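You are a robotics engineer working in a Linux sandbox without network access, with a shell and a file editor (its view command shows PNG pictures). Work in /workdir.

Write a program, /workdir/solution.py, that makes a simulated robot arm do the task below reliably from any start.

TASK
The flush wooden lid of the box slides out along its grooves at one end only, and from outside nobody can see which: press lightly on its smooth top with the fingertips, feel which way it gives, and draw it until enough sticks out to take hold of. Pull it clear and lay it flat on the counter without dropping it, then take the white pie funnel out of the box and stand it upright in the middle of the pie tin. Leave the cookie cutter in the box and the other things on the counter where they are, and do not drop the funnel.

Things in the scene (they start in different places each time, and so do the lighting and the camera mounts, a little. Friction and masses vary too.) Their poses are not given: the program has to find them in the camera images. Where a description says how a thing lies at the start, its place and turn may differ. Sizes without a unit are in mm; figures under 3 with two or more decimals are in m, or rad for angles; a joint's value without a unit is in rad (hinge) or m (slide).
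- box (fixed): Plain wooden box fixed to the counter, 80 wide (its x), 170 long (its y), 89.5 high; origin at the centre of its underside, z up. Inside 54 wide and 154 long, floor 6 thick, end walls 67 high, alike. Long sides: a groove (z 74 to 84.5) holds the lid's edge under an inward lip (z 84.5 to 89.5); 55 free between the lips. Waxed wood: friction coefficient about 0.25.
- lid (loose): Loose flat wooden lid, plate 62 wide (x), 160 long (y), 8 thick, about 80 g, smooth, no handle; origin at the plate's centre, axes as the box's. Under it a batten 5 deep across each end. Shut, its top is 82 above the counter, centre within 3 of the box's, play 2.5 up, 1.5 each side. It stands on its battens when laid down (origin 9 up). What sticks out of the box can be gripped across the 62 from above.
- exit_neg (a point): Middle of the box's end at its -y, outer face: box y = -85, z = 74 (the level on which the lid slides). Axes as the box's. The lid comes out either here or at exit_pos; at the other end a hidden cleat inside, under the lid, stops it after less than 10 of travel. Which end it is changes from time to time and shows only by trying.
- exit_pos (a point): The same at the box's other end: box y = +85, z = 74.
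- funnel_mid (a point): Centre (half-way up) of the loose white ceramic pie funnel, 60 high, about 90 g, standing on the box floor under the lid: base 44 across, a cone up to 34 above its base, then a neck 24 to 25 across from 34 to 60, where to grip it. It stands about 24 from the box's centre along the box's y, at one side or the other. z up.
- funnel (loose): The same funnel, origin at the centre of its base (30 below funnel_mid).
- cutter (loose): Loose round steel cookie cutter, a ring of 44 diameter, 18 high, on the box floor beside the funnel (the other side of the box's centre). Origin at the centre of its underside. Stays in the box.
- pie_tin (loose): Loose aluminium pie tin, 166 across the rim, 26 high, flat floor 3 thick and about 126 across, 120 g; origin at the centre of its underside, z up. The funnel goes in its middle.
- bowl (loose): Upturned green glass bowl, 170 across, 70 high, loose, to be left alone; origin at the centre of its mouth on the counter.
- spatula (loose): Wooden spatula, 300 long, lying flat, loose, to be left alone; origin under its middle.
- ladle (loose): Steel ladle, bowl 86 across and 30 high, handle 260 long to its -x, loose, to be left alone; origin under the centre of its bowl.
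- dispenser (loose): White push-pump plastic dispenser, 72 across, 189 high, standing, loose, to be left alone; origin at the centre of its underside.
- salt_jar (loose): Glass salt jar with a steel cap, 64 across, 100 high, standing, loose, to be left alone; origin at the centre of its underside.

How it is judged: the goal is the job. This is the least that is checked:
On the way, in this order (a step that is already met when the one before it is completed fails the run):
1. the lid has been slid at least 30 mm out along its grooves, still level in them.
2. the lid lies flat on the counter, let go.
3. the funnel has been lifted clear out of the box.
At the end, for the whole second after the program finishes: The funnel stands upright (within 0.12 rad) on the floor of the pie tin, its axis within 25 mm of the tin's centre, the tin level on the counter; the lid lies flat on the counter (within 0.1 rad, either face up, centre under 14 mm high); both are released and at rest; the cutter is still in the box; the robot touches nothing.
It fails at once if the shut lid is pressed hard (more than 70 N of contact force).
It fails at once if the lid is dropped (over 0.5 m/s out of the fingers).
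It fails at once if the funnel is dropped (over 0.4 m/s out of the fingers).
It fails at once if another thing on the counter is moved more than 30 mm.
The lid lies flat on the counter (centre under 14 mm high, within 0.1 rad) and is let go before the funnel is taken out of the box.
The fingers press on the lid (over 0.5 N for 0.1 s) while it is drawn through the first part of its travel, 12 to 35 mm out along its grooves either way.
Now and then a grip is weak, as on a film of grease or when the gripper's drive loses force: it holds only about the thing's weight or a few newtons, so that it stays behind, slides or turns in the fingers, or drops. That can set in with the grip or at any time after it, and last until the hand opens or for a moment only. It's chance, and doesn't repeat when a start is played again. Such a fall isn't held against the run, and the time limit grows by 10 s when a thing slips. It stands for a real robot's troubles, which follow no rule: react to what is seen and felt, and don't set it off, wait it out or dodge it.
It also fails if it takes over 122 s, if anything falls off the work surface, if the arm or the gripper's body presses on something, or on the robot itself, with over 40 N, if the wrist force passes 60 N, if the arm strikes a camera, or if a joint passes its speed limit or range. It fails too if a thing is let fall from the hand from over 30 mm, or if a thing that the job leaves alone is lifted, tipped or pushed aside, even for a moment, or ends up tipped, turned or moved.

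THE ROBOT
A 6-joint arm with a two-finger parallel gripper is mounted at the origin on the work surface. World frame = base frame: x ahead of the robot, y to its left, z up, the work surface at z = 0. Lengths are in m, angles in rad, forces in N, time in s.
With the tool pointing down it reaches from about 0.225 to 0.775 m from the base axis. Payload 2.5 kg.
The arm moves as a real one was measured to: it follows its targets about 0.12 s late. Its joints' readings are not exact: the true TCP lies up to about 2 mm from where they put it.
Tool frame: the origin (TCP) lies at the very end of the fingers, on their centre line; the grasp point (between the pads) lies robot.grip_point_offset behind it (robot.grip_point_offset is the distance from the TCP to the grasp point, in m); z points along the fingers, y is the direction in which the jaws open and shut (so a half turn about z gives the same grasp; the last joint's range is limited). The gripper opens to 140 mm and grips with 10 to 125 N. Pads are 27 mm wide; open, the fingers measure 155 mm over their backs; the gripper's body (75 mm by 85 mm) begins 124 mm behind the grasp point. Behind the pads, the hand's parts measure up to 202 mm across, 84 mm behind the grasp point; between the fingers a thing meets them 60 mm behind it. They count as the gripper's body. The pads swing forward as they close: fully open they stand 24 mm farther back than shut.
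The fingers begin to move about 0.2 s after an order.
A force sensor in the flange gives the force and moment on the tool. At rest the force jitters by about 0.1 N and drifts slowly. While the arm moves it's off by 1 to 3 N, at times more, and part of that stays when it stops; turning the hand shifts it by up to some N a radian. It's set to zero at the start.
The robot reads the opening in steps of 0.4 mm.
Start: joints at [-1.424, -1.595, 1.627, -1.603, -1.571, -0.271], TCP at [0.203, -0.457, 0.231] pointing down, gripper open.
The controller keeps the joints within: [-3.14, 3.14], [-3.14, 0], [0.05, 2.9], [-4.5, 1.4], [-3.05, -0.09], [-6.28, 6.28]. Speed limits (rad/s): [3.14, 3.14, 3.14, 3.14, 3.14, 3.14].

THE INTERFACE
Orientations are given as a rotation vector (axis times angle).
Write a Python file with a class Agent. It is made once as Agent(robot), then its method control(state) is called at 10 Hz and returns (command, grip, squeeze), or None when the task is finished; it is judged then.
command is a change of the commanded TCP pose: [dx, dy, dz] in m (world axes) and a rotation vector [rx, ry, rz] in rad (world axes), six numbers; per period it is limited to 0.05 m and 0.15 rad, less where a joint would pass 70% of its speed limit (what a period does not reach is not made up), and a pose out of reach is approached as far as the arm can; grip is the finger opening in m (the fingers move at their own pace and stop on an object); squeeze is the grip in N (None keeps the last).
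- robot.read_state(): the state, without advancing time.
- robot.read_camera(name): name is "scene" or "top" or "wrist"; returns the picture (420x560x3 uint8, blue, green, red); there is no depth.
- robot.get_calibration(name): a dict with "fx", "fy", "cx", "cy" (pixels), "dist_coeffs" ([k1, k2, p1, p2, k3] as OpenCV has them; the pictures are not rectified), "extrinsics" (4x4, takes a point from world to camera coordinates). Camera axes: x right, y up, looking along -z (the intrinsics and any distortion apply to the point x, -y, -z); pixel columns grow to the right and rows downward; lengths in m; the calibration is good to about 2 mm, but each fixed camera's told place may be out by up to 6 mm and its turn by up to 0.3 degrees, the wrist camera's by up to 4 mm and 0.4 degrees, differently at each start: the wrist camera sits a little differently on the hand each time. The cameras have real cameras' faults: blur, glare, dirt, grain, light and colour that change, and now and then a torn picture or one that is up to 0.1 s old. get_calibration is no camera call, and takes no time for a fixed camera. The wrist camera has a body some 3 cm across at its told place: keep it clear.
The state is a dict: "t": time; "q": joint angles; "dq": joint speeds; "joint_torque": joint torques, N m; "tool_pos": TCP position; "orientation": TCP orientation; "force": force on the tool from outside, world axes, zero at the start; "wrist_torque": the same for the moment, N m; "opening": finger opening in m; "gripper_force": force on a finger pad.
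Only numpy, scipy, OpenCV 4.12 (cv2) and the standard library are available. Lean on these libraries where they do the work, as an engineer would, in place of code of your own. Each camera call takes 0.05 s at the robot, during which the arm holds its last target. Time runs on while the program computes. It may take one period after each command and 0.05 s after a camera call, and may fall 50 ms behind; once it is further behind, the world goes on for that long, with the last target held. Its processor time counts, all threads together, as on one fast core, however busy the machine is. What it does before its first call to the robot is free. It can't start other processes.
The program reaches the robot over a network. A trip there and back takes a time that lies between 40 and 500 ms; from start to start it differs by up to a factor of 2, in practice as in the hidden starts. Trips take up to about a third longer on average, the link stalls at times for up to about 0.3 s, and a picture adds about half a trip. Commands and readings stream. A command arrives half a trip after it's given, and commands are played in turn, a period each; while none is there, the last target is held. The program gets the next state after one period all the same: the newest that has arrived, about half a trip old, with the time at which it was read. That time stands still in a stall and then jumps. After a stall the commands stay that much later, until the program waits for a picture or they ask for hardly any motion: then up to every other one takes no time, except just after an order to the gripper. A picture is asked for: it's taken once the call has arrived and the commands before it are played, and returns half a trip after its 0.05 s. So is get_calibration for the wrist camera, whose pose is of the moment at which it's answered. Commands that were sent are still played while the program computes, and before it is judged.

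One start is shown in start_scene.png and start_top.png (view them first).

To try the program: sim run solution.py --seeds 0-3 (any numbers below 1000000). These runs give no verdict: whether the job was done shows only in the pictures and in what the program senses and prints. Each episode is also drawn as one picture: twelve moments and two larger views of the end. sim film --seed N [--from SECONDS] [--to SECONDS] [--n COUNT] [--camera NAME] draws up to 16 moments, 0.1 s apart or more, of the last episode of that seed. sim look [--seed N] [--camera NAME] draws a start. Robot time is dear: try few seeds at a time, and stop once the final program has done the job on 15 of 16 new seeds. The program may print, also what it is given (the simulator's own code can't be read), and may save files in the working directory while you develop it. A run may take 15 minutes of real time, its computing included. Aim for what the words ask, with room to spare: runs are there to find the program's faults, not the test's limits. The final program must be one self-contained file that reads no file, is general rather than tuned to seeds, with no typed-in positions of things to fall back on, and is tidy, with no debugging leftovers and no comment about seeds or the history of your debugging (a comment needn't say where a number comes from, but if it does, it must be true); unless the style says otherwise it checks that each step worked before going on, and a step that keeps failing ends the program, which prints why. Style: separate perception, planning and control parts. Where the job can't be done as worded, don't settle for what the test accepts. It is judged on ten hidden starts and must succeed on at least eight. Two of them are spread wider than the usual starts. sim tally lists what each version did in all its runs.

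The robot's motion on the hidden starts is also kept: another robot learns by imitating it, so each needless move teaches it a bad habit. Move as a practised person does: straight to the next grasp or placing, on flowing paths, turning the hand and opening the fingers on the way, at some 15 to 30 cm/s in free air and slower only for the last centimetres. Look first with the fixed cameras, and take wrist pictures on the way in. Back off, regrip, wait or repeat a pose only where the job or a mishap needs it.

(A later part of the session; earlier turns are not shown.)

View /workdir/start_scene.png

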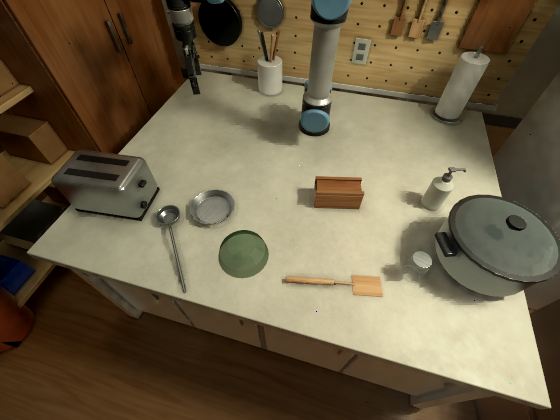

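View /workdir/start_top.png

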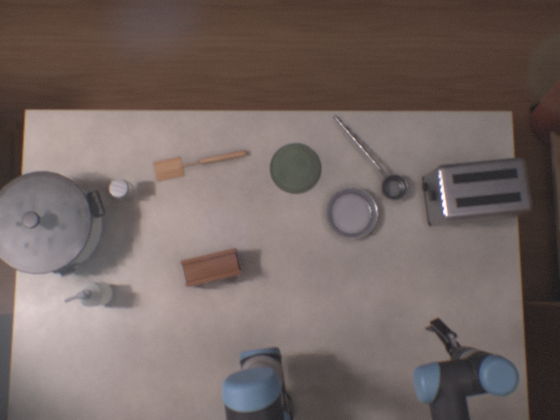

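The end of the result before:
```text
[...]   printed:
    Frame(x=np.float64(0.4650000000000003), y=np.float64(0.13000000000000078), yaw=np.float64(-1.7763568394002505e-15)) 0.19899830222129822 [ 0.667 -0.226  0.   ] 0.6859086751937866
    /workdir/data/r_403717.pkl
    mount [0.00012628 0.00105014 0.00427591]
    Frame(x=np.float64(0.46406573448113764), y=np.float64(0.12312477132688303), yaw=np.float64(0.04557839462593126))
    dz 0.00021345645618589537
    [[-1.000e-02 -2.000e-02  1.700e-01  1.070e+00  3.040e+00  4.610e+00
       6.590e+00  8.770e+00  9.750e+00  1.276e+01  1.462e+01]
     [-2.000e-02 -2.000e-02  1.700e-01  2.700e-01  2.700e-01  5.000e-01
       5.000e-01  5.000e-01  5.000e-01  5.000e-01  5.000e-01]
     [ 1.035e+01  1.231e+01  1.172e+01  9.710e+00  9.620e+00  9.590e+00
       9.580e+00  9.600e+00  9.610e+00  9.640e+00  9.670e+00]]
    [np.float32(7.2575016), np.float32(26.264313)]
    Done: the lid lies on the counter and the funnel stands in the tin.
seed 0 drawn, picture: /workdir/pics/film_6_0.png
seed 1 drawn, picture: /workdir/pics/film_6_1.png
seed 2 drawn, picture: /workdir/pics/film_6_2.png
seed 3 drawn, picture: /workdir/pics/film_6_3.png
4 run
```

View /workdir/pics/film_6_1.png

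```bash
cd /workdir; cat > dev/show.py <<'E'
import pickle,sys,cv2,numpy as np
np.set_printoptions(precision=2,suppress=True,linewidth=200)
log,pics,cal=pickle.load(open(sys.argv[1],'rb'))
t0,t1=map(float,sys.argv[2:4]); p=log[0][0]['tool_pos'].copy()
for st,c in log:
    if c is None: break
    p=p+c[0][:3]
    if t0<=st['t']<=t1: print('%.2f'%st['t'],(p*1e3).round(1),(st['tool_pos']*1e3).round(1),st['force'].round(1),st['wrist_torque'],'%.0f %.1f'%(c[1]*1e3,st['opening']*1e3),'%.1f'%st['gripper_force'])
E
cat > dev/pics.py <<'E'
import pickle,sys,cv2,numpy as np
im=[]
for f in sys.argv[1:]:
    log,pics,cal=pickle.load(open(f,'rb')); im+=[p[1] for p in pics if p[0]=='wrist']
im+=[im[0]*0]*(-len(im)%4)
cv2.imwrite('data/m.png',np.vstack([np.hstack(im[i:i+4]) for i in range(0,len(im),4)]))
E
python3 dev/show.py data/r_357540.pkl 9 16;python3 dev/show.py data/r_079968.pkl 8 16; python3 dev/pics.py data/r_305819.pkl data/r_403717.pkl data/r_357540.pkl data/r_079968.pkl; sim film --seed 0 --from 8.5 --to 10.5 --n 8
```

View /workdir/data/m.png

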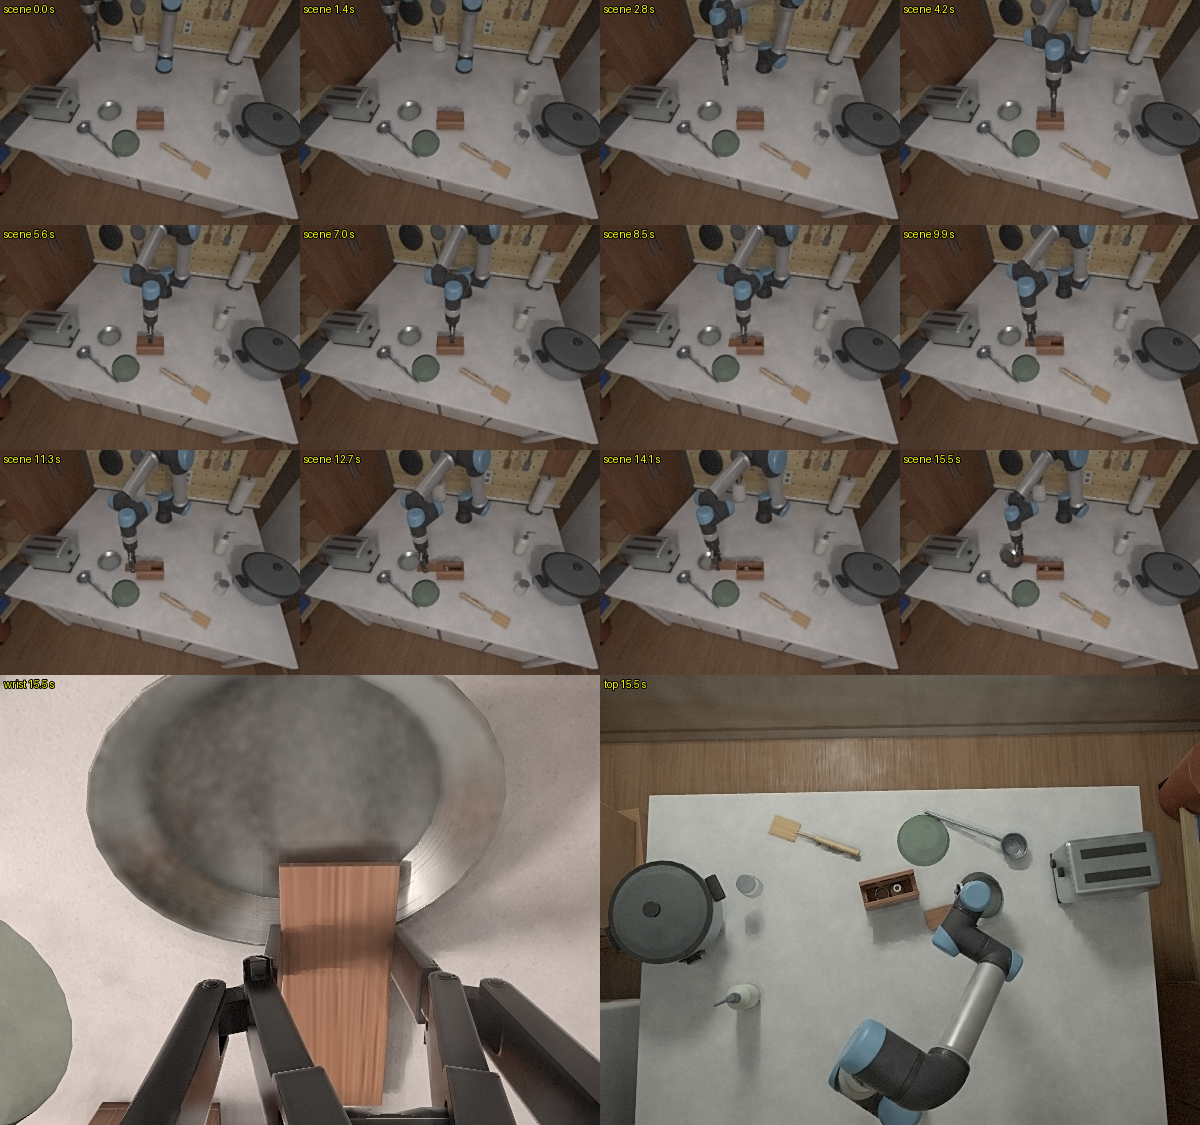

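```text
9.08 [632.7 -55.9  96.8] [627.8 -34.9  89.3] [ 0.1 -0.6  0. ] [ 0.   -0.01  0.  ] 84 -0.0 0.0
9.18 [634.9 -65.1  98.2] [628.  -35.2  92.5] [-0.1  0.1  0.3] [ 0.06  0.01 -0.01] 84 -0.0 0.0
9.28 [636.9 -73.7  99.5] [628.6 -38.2  94.1] [-0.6  1.5 -0.1] [ 0.12  0.03 -0.01] 84 -0.0 0.0
9.38 [637.7 -76.8 100. ] [630.1 -44.4  95.1] [-1.  -0.5 -0.3] [ 0.05  0.01 -0.01] 84 18.3 0.0
9.47 [637.7 -76.8 100. ] [632.2 -53.1  96.5] [-0.5  0.1 -0.2] [ 0.02  0.   -0.  ] 84 43.3 0.0
9.57 [637.7 -76.8 100. ] [634.3 -62.2  97.8] [-0.2  1.1  0.9] [-0.   -0.   -0.01] 84 68.3 0.0
9.68 [637.7 -76.8 100. ] [636.4 -71.   99.1] [ 0.2 -0.6  0.2] [-0.08 -0.02 -0.  ] 84 83.9 0.0
9.77 [637.7 -76.8  97.3] [637.3 -74.9  99.7] [-0.7 -0.4  0.7] [-0.08 -0.01 -0.01] 84 83.9 0.0
10.24 [637.7 -76.8  89.5] [637.7 -76.8 100. ] [-0.9  0.1 -0.2] [ 0.01  0.   -0.02] 84 83.9 0.0
10.34 [637.7 -76.8  80.6] [637.7 -76.8 100. ] [-0.9  0.1 -0.3] [ 0.02  0.   -0.02] 84 83.9 0.0
10.44 [637.7 -76.8  72.9] [637.8 -76.8  99.6] [-0.7  0.1  0.7] [ 0.01 -0.   -0.01] 84 83.9 0.0
10.53 [637.7 -76.8  70.1] [637.8 -76.8  97.2] [-0.6  0.2  0.3] [ 0.01  0.   -0.01] 84 83.9 0.0
10.64 [637.7 -76.8  70.1] [637.8 -76.8  90.2] [-0.4 -0.5  0.3] [ 0.01 -0.   -0.01] 40 83.9 0.0
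10.73 [637.7 -76.8  70.1] [637.7 -76.8  82.7] [-0.3 -0.2  0.1] [ 0. -0.  0.] 40 83.9 0.0
10.84 [637.7 -76.8  70.1] [637.6 -76.8  74.8] [-0.5  0.5 -0.1] [0.01 0.   0.01] 40 83.9 0.0
10.94 [637.7 -76.8  70.1] [637.6 -76.8  71.2] [-0.3  0.2 -0.1] [ 0.01  0.   -0.  ] 40 83.9 0.0
11.04 [637.7 -76.8  70.1] [637.6 -76.8  70.3] [-0.3 -0.  -0. ] [ 0.01 -0.   -0.01] 40 83.9 0.0
11.14 [637.7 -76.8  70.1] [637.7 -76.8  70.2] [0.5 0.3 0.5] [ 0.08 -0.47 -0.06] 40 61.5 2.8
11.23 [637.7 -76.8  70.1] [637.7 -76.8  70.3] [-0.8  0.   2.5] [0.09 0.21 0.01] 40 60.4 28.2
11.33 [637.7 -76.8  70.1] [637.7 -76.8  70.3] [-0.8  0.2  2.5] [0.09 0.21 0.01] 40 60.4 28.2
11.44 [637.7 -76.8  70.1] [637.7 -76.8  70.3] [-0.6 -0.   2.5] [0.09 0.22 0.01] 40 60.4 28.2
11.54 [637.7 -76.8  70.1] [637.8 -76.8  70.3] [-0.8  0.3  2.5] [0.08 0.22 0.01] 40 60.4 28.2
11.63 [637.7 -76.8  70.1] [637.8 -76.8  70.3] [-0.7  0.2  2.6] [0.08 0.22 0.02] 40 60.4 28.2
picture: /workdir/pics/part_0_0.png
```

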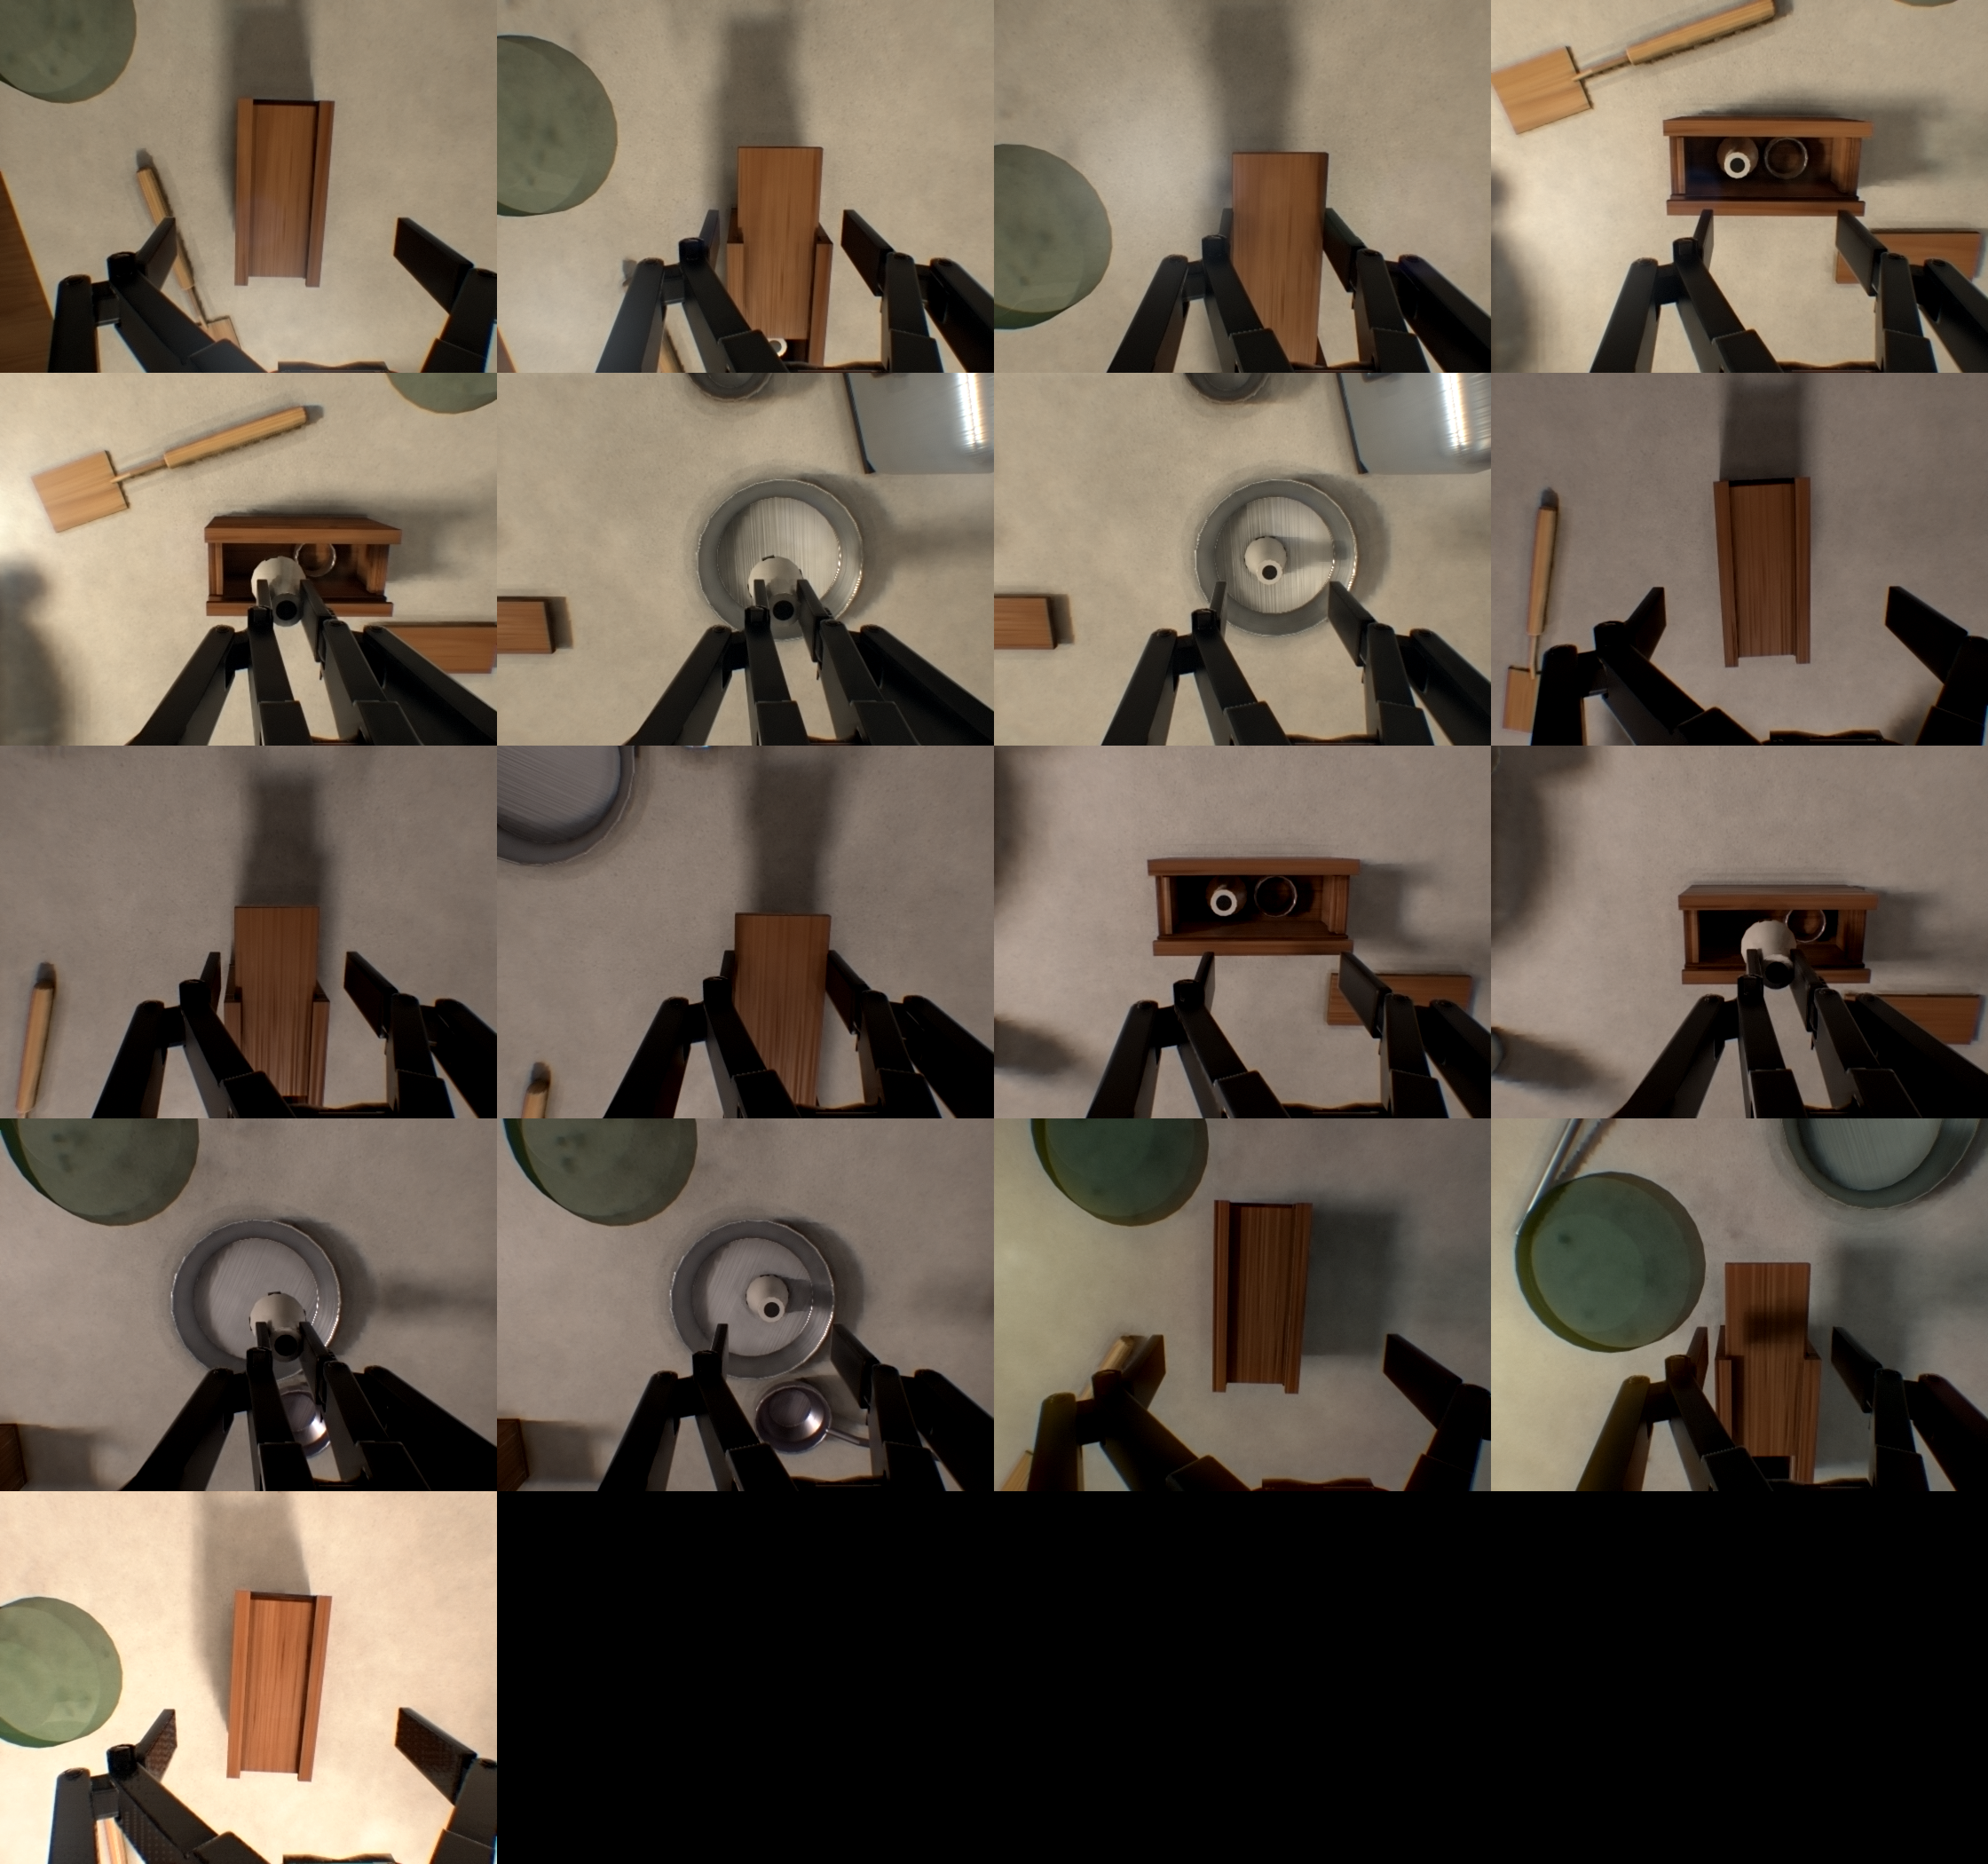

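View /workdir/pics/part_0_0.png

View /workdir/pics/film_6_0.png

```bash
cd /workdir; python3 dev/show.py data/r_403717.pkl 4 29 | awk 'NR%2==0'
```

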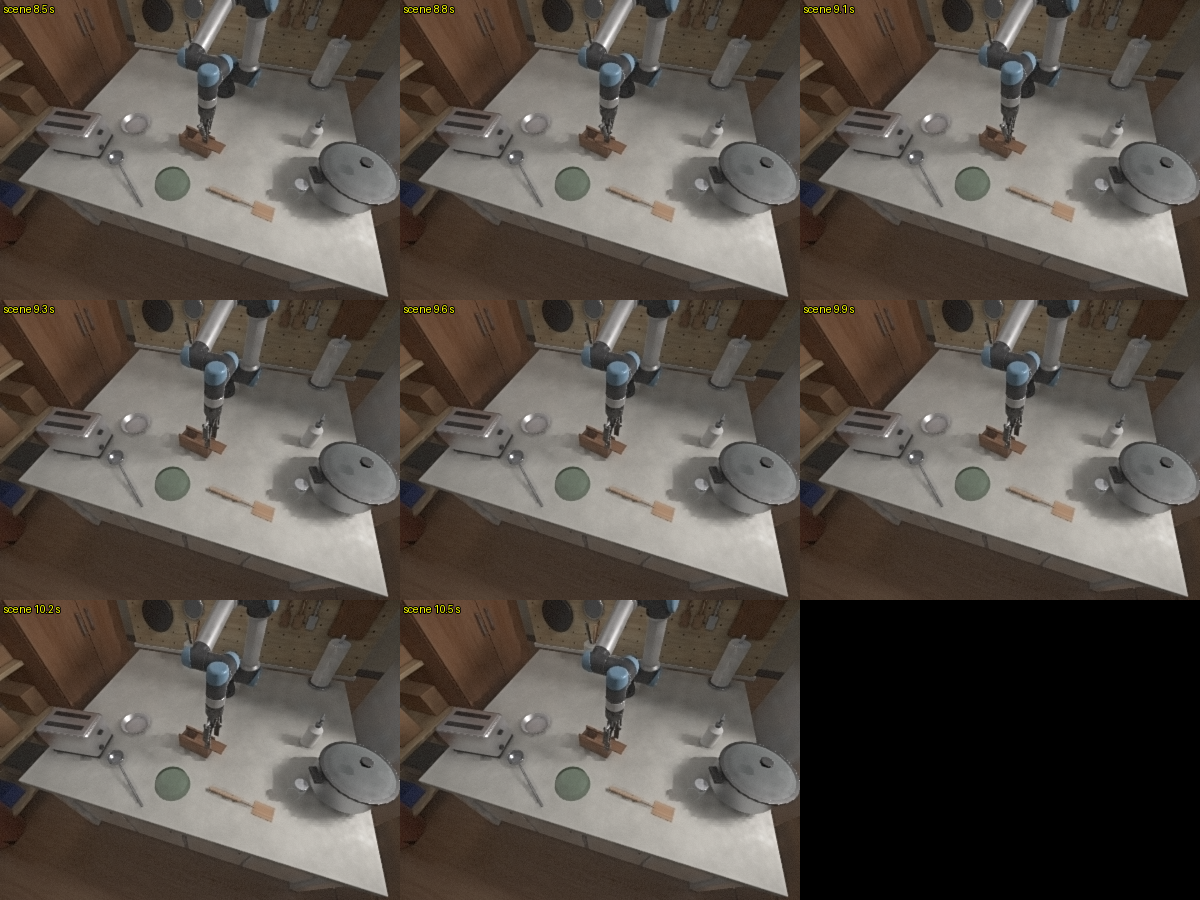

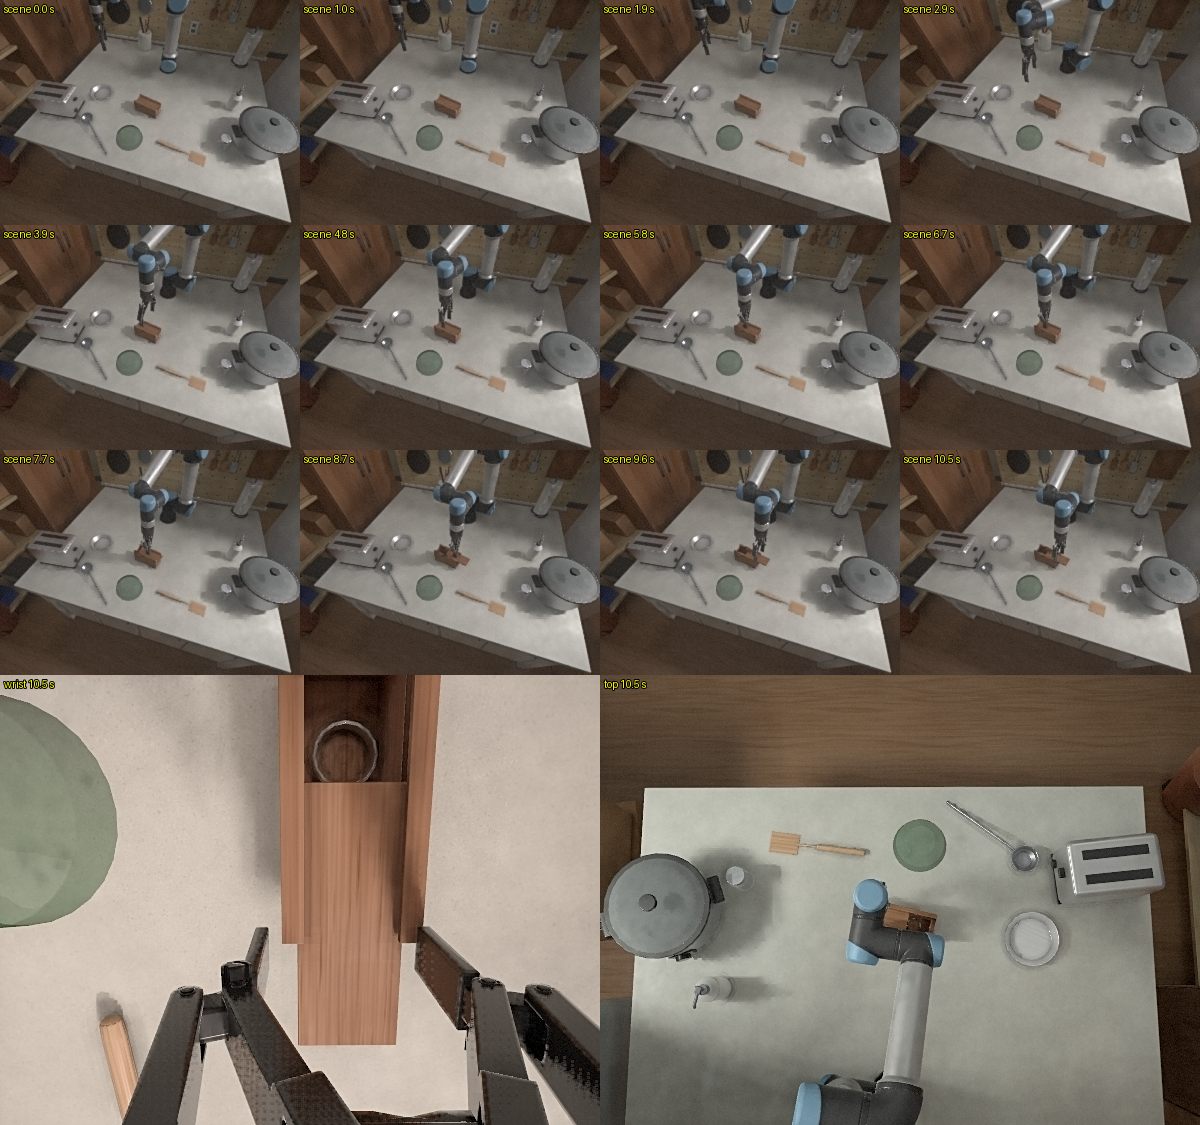

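```text
4.46 [464.8 128.5 137.8] [465. 130. 150.] [-0.6 -0.9 -0.3] [0.   0.01 0.  ] 0 139.9 0.0
4.67 [464.4 125.6 115.5] [465.1 129.9 149.5] [-0.2 -0.6 -0. ] [ 0.01 -0.   -0.  ] 0 139.9 0.0
4.87 [464.1 123.2  95.1] [465.  128.5 138.5] [ 0.1  0.3 -0.6] [ 0.01 -0.02 -0.  ] 0 117.5 0.0
5.07 [464.1 123.1  88. ] [464.5 125.8 117. ] [ 1.4 -1.2 -0.1] [ 0.   -0.01  0.01] 0 67.5 0.0
5.27 [464.1 123.1  83. ] [464.  123.5  97.4] [ 0.4 -0.7 -1.5] [ 0.01  0.01 -0.01] 0 17.5 0.0
5.47 [464.1 123.1  83. ] [464.  123.1  88.8] [ 0.2 -0.4 -0.5] [0.01 0.   0.01] 0 0.0 0.0
5.66 [464.1 123.1  83. ] [464.  123.1  83.9] [ 0.3 -0.6 -0.7] [ 0.01 -0.    0.  ] 0 0.0 0.0
5.87 [464.1 123.1  82.1] [464.  123.1  83. ] [ 0.7 -0.5 -0.2] [ 0.01 -0.    0.  ] 0 0.0 0.0
6.07 [464.1 123.1  82. ] [464.1 123.1  82.9] [ 0.4 -0.5 -0.1] [0.01 0.   0.  ] 0 0.0 0.0
6.27 [464.1 123.1  81.4] [464.1 123.1  82.3] [-0.2 -0.4  2. ] [0.01 0.23 0.01] 0 -0.0 1.0
6.47 [464.  125.1  81.4] [464.2 123.1  82.2] [-0.9 -0.3  5.1] [0.02 0.49 0.01] 0 0.0 2.5
6.67 [463.8 129.1  81.4] [464.4 123.1  82.1] [-2.6 -0.3 12.8] [0.02 1.11 0.02] 0 0.0 6.2
6.86 [463.6 133.1  81.4] [464.7 124.2  82.1] [-0.3 -2.8  9.3] [-0.83  0.08  0.  ] 0 0.0 4.9
7.06 [463.4 137.1  81.4] [464.6 127.8  82.1] [ 0.4 -5.7  9.3] [-1.49 -0.04  0.01] 0 -0.0 4.8
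7.27 [463.2 141.1  81.4] [464.4 131.9  82.1] [ 0.4 -5.5  8.9] [-1.48 -0.06  0.  ] 0 -0.0 4.8
7.47 [463.1 145.1  81.4] [464.2 135.9  82.2] [ 0.2 -5.3  8.7] [-1.49 -0.06 -0.  ] 0 -0.0 4.8
7.67 [463.5 135.   81.4] [464.1 139.5  82.1] [ 0.4 -5.4  9.4] [-1.5  -0.06  0.01] 0 -0.0 4.8
7.87 [464.2 121.3  81.4] [463.9 143.3  82.1] [ 0.5 -5.   9. ] [-1.39 -0.08  0.  ] 0 -0.0 4.8
8.07 [464.8 107.6  81.4] [464.1 138.6  82.1] [0.1 2.3 9.2] [0.97 0.05 0.01] 0 -0.0 4.9
8.27 [465.4  93.9  81.4] [464.7 125.4  82.1] [-0.   2.5  9.6] [0.93 0.04 0.02] 0 -0.0 4.9
8.47 [466.   80.2  81.4] [465.3 111.7  82.1] [-0.1  2.3  9.2] [0.94 0.04 0.01] 0 -0.0 4.9
8.67 [466.6  66.6  81.4] [465.9  98.   82.1] [-0.2  2.5  9.5] [0.95 0.04 0.02] 0 -0.0 4.9
8.86 [466.8  63.2  84. ] [466.5  84.8  82.1] [-0.   2.2  8.7] [0.95 0.03 0.  ] 0 -0.0 4.9
9.07 [466.8  63.2  93.4] [467.2  70.7  82.1] [0.3 2.6 9.1] [0.9  0.04 0.01] 0 -0.0 5.0
9.27 [467.3  51.2  95.2] [466.7  63.7  83. ] [-0.5 -0.7 -1.4] [-0.02  0.01 -0.  ] 84 -0.0 0.0
9.47 [468.2  32.2  98.1] [466.9  63.1  91.5] [-0.2 -0.4 -0.2] [ 0.06  0.01 -0.  ] 84 -0.0 0.0
9.67 [468.8  20.2 100. ] [467.2  55.4  94.5] [ 0.2 -0.2 -0.4] [ 0.07  0.   -0.  ] 84 11.9 0.0
9.87 [468.8  20.2 100. ] [468.   37.5  97.3] [-0.1 -0.2 -0.5] [0.01 0.   0.  ] 84 61.9 0.0
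10.07 [468.8  20.2  97.2] [468.7  22.8  99.6] [ 0.2 -0.3 -1.2] [-0.07 -0.   -0.  ] 84 83.9 0.0
10.65 [468.8  20.2  80.5] [468.7  20.3 100. ] [-0.1 -0.5 -0.9] [0.01 0.   0.  ] 84 83.9 0.0
10.84 [468.8  20.2  69.8] [468.9  20.2  97. ] [-0.1 -0.2 -0.1] [ 0.    0.01 -0.  ] 84 83.9 0.0
11.04 [468.8  20.2  69.8] [468.8  20.2  82.7] [-0.3 -0.8 -0.1] [-0.    0.01 -0.  ] 40 83.9 0.0
11.25 [468.8  20.2  69.8] [468.7  20.2  71.1] [-0.4 -0.3 -1.1] [ 0.01  0.01 -0.  ] 40 83.9 0.0
11.45 [468.8  20.2  69.8] [468.8  20.2  69.9] [-0.4 -0.1 -0.7] [ 0.03  0.04 -0.01] 40 63.8 0.0
11.65 [468.8  20.2  69.8] [468.8  20.2  69.9] [-1.1 -0.4  1.3] [0.12 0.23 0.02] 40 60.4 28.2
11.85 [468.8  20.2  69.8] [468.8  20.2  69.9] [-1.  -0.5  1.2] [0.12 0.24 0.03] 40 60.4 28.2
12.04 [468.8  20.2  69.8] [468.8  20.2  69.9] [-1.1 -0.4  1.2] [0.11 0.24 0.02] 40 60.4 28.2
12.25 [469.3   7.5  69.9] [468.8  20.2  69.9] [-0.8 -0.5  1.2] [0.12 0.24 0.03] 40 60.4 28.2
12.45 [470.2 -12.3  70.2] [468.9  19.8  70. ] [-0.2  0.5  0.9] [0.34 0.01 0.  ] 40 60.4 28.2
12.65 [471.1 -32.2  70.4] [469.4   9.1  70. ] [ 0.  -0.3  0.1] [ 0.19 -0.    0.  ] 40 60.4 28.1
12.83 [472.1 -52.   70.6] [470.1  -8.4  70.1] [-0.2 -0.5 -0.9] [ 0.04 -0.    0.01] 40 60.4 28.1
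13.05 [472.9 -71.1  70.8] [471.1 -29.9  70.3] [ 0.2 -0.1 -1.5] [-0.01 -0.   -0.  ] 40 60.4 28.0
13.25 [473.1 -74.7  70.8] [472.  -49.8  70.5] [-0.5 -0.7 -1.6] [-0.02 -0.    0.  ] 40 60.4 28.0
13.44 [473.1 -74.7  70.8] [472.8 -67.7  70.7] [ 0.1 -0.8 -1.3] [-0.12 -0.01  0.  ] 40 60.4 28.0
14.00 [459.6 -75.3  70.8] [473.  -74.6  70.8] [ 0.1 -0.1 -1.2] [-0.01 -0.01  0.  ] 40 60.4 28.0
14.21 [423.3 -76.9  70.8] [472.5 -74.7  70.8] [ 0.6 -0.3 -1.1] [-0.01 -0.06  0.01] 40 60.4 28.0
14.41 [384.3 -78.7  70.3] [460.4 -75.3  70.8] [ 1.7 -0.7 -1.3] [-0.02 -0.15  0.01] 40 60.4 28.0
14.61 [358.2 -79.9  56.7] [428.  -76.9  71. ] [ 0.5 -1.  -1.5] [-0.01 -0.05  0.  ] 40 60.4 28.0
14.81 [353.2 -80.1  36.5] [390.5 -78.7  70.3] [ 0.6 -1.  -0.5] [-0.03  0.03  0.01] 40 60.4 28.0
14.99 [353.2 -80.1  16.7] [363.9 -79.9  60.5] [-0.7 -0.8 -1.1] [-0.02  0.14  0.01] 40 60.4 28.0
15.21 [353.2 -80.1   6. ] [353.9 -80.2  39.1] [-1.  -0.5 -0.5] [-0.03  0.03 -0.  ] 40 60.4 28.0
15.41 [353.2 -80.1   0.8] [353.2 -80.2  20.1] [ 0.4 -0.3 -1.7] [-0.03  0.    0.01] 40 60.4 28.0
15.60 [353.2 -80.1   0.8] [353.1 -80.1   7.9] [-0.   0.1 -1.5] [-0.02 -0.    0.  ] 40 60.4 28.0
15.81 [353.2 -80.1   0.8] [353.1 -80.1   1.8] [ 0.6 -0.8 -1. ] [-0.03 -0.01  0.01] 40 60.4 28.0
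16.01 [353.2 -80.1   0.8] [353.5 -80.4   1.2] [-0.7  0.3  9.3] [0.28 0.59 0.03] 40 60.4 28.7
16.21 [353.2 -80.1   0.8] [353.6 -80.4   1.2] [-1.   0.2  9.4] [0.29 0.62 0.04] 40 60.4 28.7
16.41 [353.2 -80.1   0.8] [353.5 -80.4   1.2] [-1.2  0.1  9.6] [0.29 0.63 0.04] 84 60.4 28.7
16.60 [353.2 -80.1   0.8] [353.5 -80.4   1.2] [-1.3  0.4  9.3] [0.29 0.62 0.04] 84 60.4 28.7
16.81 [353.2 -80.1  13.8] [353.2 -80.2   0.9] [-0.3 -0.9 -0.4] [0.01 0.02 0.01] 84 78.7 0.0
17.02 [353.2 -80.1  52.5] [353.1 -80.1   1.2] [ 0.2 -0.6 -0.5] [ 0.   -0.    0.01] 84 83.9 0.0
17.21 [354.7 -76.3  98.3] [353.  -80.   11.8] [ 0.6 -0.7 -1.9] [ 0.02 -0.   -0.  ] 84 83.9 0.0
17.41 [363.  -55.7 125.1] [353.4 -80.3  46.1] [ 0.1 -1.  -2.1] [ 0.02  0.01 -0.  ] 84 83.9 0.0
17.61 [379.1 -15.4 133.8] [355.1 -77.1  90.9] [-1.1 -0.1  0.2] [-0.08  0.03 -0.01] 84 83.9 0.0
17.79 [397.   29.2 135.8] [361.4 -61.1 119.1] [-0.1 -0.3  0.8] [-0.1   0.06 -0.  ] 84 83.9 0.0
18.01 [414.9  73.9 137.8] [377.1 -22.2 132.7] [-0.6 -1.2 -0.5] [-0.01  0.03 -0.01] 84 83.9 0.0
18.21 [429.3 109.7 139.4] [394.6  21.9 135.6] [ 0.2 -0.8  0. ] [ 0.01  0.01 -0.  ] 84 83.9 0.0
18.41 [434.1 121.8 140. ] [412.4  66.4 137.7] [-1.7  0.1 -0.3] [ 0.02  0.01 -0.01] 84 83.9 0.0
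18.61 [434.1 121.8 140. ] [427.1 103.7 139.3] [ 0.2  1.4 -0.6] [ 0.14 -0.03 -0.  ] 84 83.9 0.0
18.80 [436.  123.4 138.1] [433.2 119.6 139.9] [-0.8  0.6 -0.7] [ 0.1  -0.02 -0.  ] 54 83.9 0.0
19.36 [449.9 135.6 123.6] [434.1 121.8 140. ] [-1.5 -0.6 -0.7] [ 0.01  0.02 -0.01] 54 83.9 0.0
19.57 [461.6 145.9 102.5] [436.3 123.6 137.9] [-1.4 -0.7  0.1] [-0.05  0.09 -0.  ] 54 83.9 0.0
19.77 [463.  147.1  79.4] [448.3 134.  125.4] [-0.9 -1.6  0.4] [-0.    0.03 -0.01] 54 54.1 0.0
19.98 [463.  147.1  56.7] [460.1 144.5 104.9] [-1.4  0.2  0.7] [ 0.06 -0.05 -0.01] 54 54.1 0.0
20.18 [463.  147.1  44.2] [462.9 147.   82. ] [-1.3 -0.3 -0.9] [ 0.01  0.01 -0.01] 54 54.1 0.0
20.37 [463.  147.1  44.2] [463.  147.1  60.4] [-1.4  0.7 -0.7] [0.08 0.03 0.  ] 0 54.1 0.1
20.58 [463.  147.1  44.2] [462.9 147.1  45.7] [-0.8  0.4 -0.3] [0.13 0.02 0.  ] 0 54.1 0.2
20.77 [463.  147.1  44.2] [462.9 147.2  44.3] [-1.5  0.5 -0.1] [ 0.14 -0.   -0.  ] 0 38.0 0.1
20.98 [463.  147.1  44.2] [463.2 147.1  44.4] [-1.2 -0.4  2.3] [-0.09 -0.01  0.  ] 0 22.4 26.0
21.18 [463.  147.1  44.2] [463.2 147.1  44.4] [-1.2 -0.7  2. ] [-0.09 -0.   -0.01] 0 22.4 26.0
21.38 [463.  147.1  44.2] [463.2 147.1  44.4] [-1.1 -0.7  2.2] [-0.09 -0.   -0.  ] 0 22.4 26.0
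21.56 [463.  147.1  56.1] [463.2 147.1  44.4] [-1.1 -0.3  2.2] [-0.09  0.   -0.  ] 0 22.4 26.0
21.77 [463.  147.1  83.3] [463.  147.1  44.6] [-1.2  0.1 -1.8] [0.02 0.03 0.  ] 0 22.4 25.7
21.96 [463.  147.1 110.9] [462.7 147.1  52.5] [-1.8  0.3 -2.9] [ 0.02  0.03 -0.  ] 0 22.4 25.7
22.18 [463.  147.1 138.1] [463.  147.1  79. ] [-1.1 -0.4 -1.7] [0.01 0.02 0.  ] 0 22.4 25.7
22.36 [463.  147.1 150. ] [463.  147.1 104.2] [-2.3  0.7 -1.6] [ 0.01  0.03 -0.01] 0 22.4 25.7
22.57 [463.  147.1 150. ] [463.1 147.1 133.5] [-1.6 -0.5 -1. ] [ 0.01  0.02 -0.  ] 0 22.4 25.7
22.77 [465.8 141.8 149.6] [463.1 147.1 148.3] [-0.7  0.5 -1.6] [0.02 0.03 0.  ] 0 22.4 25.7
23.35 [477.1 120.6 147.9] [462.9 147.1 149.9] [-0.7  0.3 -2.1] [0.02 0.02 0.  ] 0 22.4 25.7
23.55 [495.5  86.3 145.2] [465.4 142.5 149.6] [-1.1  0.7 -1.4] [0.09 0.06 0.  ] 0 22.4 25.7
23.75 [513.9  51.9 142.5] [475.3 124.3 148.2] [-1.3  0.6 -1.6] [ 0.11  0.08 -0.01] 0 22.4 25.7
23.95 [532.3  17.4 139.8] [492.7  91.8 145.6] [-1.2  1.  -1. ] [0.01 0.02 0.  ] 0 22.4 25.7
24.15 [550.7 -17.  137. ] [511.1  57.4 142.9] [-2.  -0.2 -1.7] [ 0.01  0.04 -0.  ] 0 22.4 25.7
24.35 [569.1 -51.5 134.3] [529.5  22.9 140.2] [-0.7  0.6 -2. ] [ 0.01  0.02 -0.  ] 0 22.4 25.7
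24.55 [587.5 -86.  131.6] [547.9 -11.5 137.4] [-1.2  0.8 -1.5] [0.02 0.02 0.  ] 0 22.4 25.7
24.75 [ 606.  -120.4  128.9] [566.3 -46.  134.7] [-0.7  0.2 -1.5] [0.01 0.02 0.01] 0 22.4 25.7
24.95 [ 624.4 -154.9  126.2] [584.8 -80.5 132. ] [-1.6  0.6 -0.5] [ 0.01  0.02 -0.  ] 0 22.4 25.7
25.15 [ 642.8 -189.3  123.4] [ 603.2 -114.9  129.3] [-0.7  0.  -1.6] [0.   0.02 0.  ] 0 22.4 25.7
25.35 [ 659.6 -220.7  121. ] [ 621.6 -149.4  126.6] [-1.4  0.1 -1.8] [ 0.02  0.03 -0.  ] 0 22.4 25.7
25.55 [ 666.1 -232.9  120. ] [ 640.  -183.9  123.9] [-0.7  0.8 -1.1] [ 0.01  0.02 -0.  ] 0 22.4 25.7
25.75 [ 666.1 -232.9  120. ] [ 656.7 -215.4  121.3] [-0.9 -0.  -1.9] [-0.15 -0.05  0.  ] 0 22.4 25.7
25.95 [ 666.1 -232.9  116.8] [ 664.7 -230.6  120. ] [-0.5 -0.5 -2.5] [-0.1  -0.04  0.01] 0 22.4 25.7
26.52 [ 666.1 -232.9   93.5] [ 666.  -232.8  119.8] [-1.5  0.6 -2.1] [0.02 0.02 0.01] 0 22.4 25.7
26.72 [ 666.1 -232.9   65.9] [ 666.1 -232.9  117.1] [-1.3 -0.1 -0.8] [ 0.01  0.02 -0.  ] 0 22.4 25.7
26.93 [ 666.1 -232.9   49.9] [ 666.2 -232.9   97.3] [-1.1  0.5 -1.5] [0.01 0.02 0.  ] 0 22.4 25.7
27.12 [ 666.1 -232.9   43.4] [ 666.  -232.9   71.3] [-1.   0.1 -1.9] [ 0.01  0.02 -0.  ] 0 22.4 25.7
27.32 [ 666.1 -232.9   41.2] [ 665.9 -232.8   52.1] [-1.5  0.2 -2.4] [ 0.    0.02 -0.  ] 0 22.4 25.7
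27.52 [ 666.1 -232.9   41.2] [ 665.9 -232.8   44.5] [-1.6  0.1 -2.4] [ 0.01  0.03 -0.  ] 0 22.4 25.7
27.73 [ 666.1 -232.9   41.2] [ 666.3 -233.    42. ] [-2.2  0.1  6. ] [ 0.25  0.45 -0.01] 0 22.4 26.3
27.93 [ 666.1 -232.9   41.2] [ 666.4 -233.    42. ] [-2.4 -0.1  6. ] [ 0.25  0.47 -0.  ] 0 22.4 26.3
28.12 [ 666.1 -232.9   41.2] [ 666.4 -233.    42. ] [-2.6 -0.1  6. ] [ 0.26  0.47 -0.01] 70 22.4 26.3
28.32 [ 666.1 -232.9   41.2] [ 666.4 -233.1   42. ] [-2.4  0.1  6. ] [ 0.25  0.47 -0.  ] 70 22.4 26.3
28.53 [ 666.1 -232.9   41.2] [ 666.3 -233.1   41.9] [-2.5  0.1  6.1] [ 0.26  0.48 -0.  ] 70 22.4 26.3
28.73 [ 666.1 -232.9   52.9] [ 666.  -232.9   41.2] [-1.  -0.1 -0.4] [0.01 0.02 0.  ] 70 65.6 0.0
28.93 [ 666.1 -232.9   85.6] [ 666.  -232.8   41.4] [-0.9 -0.2 -1. ] [0.01 0.01 0.  ] 70 70.1 0.0
```

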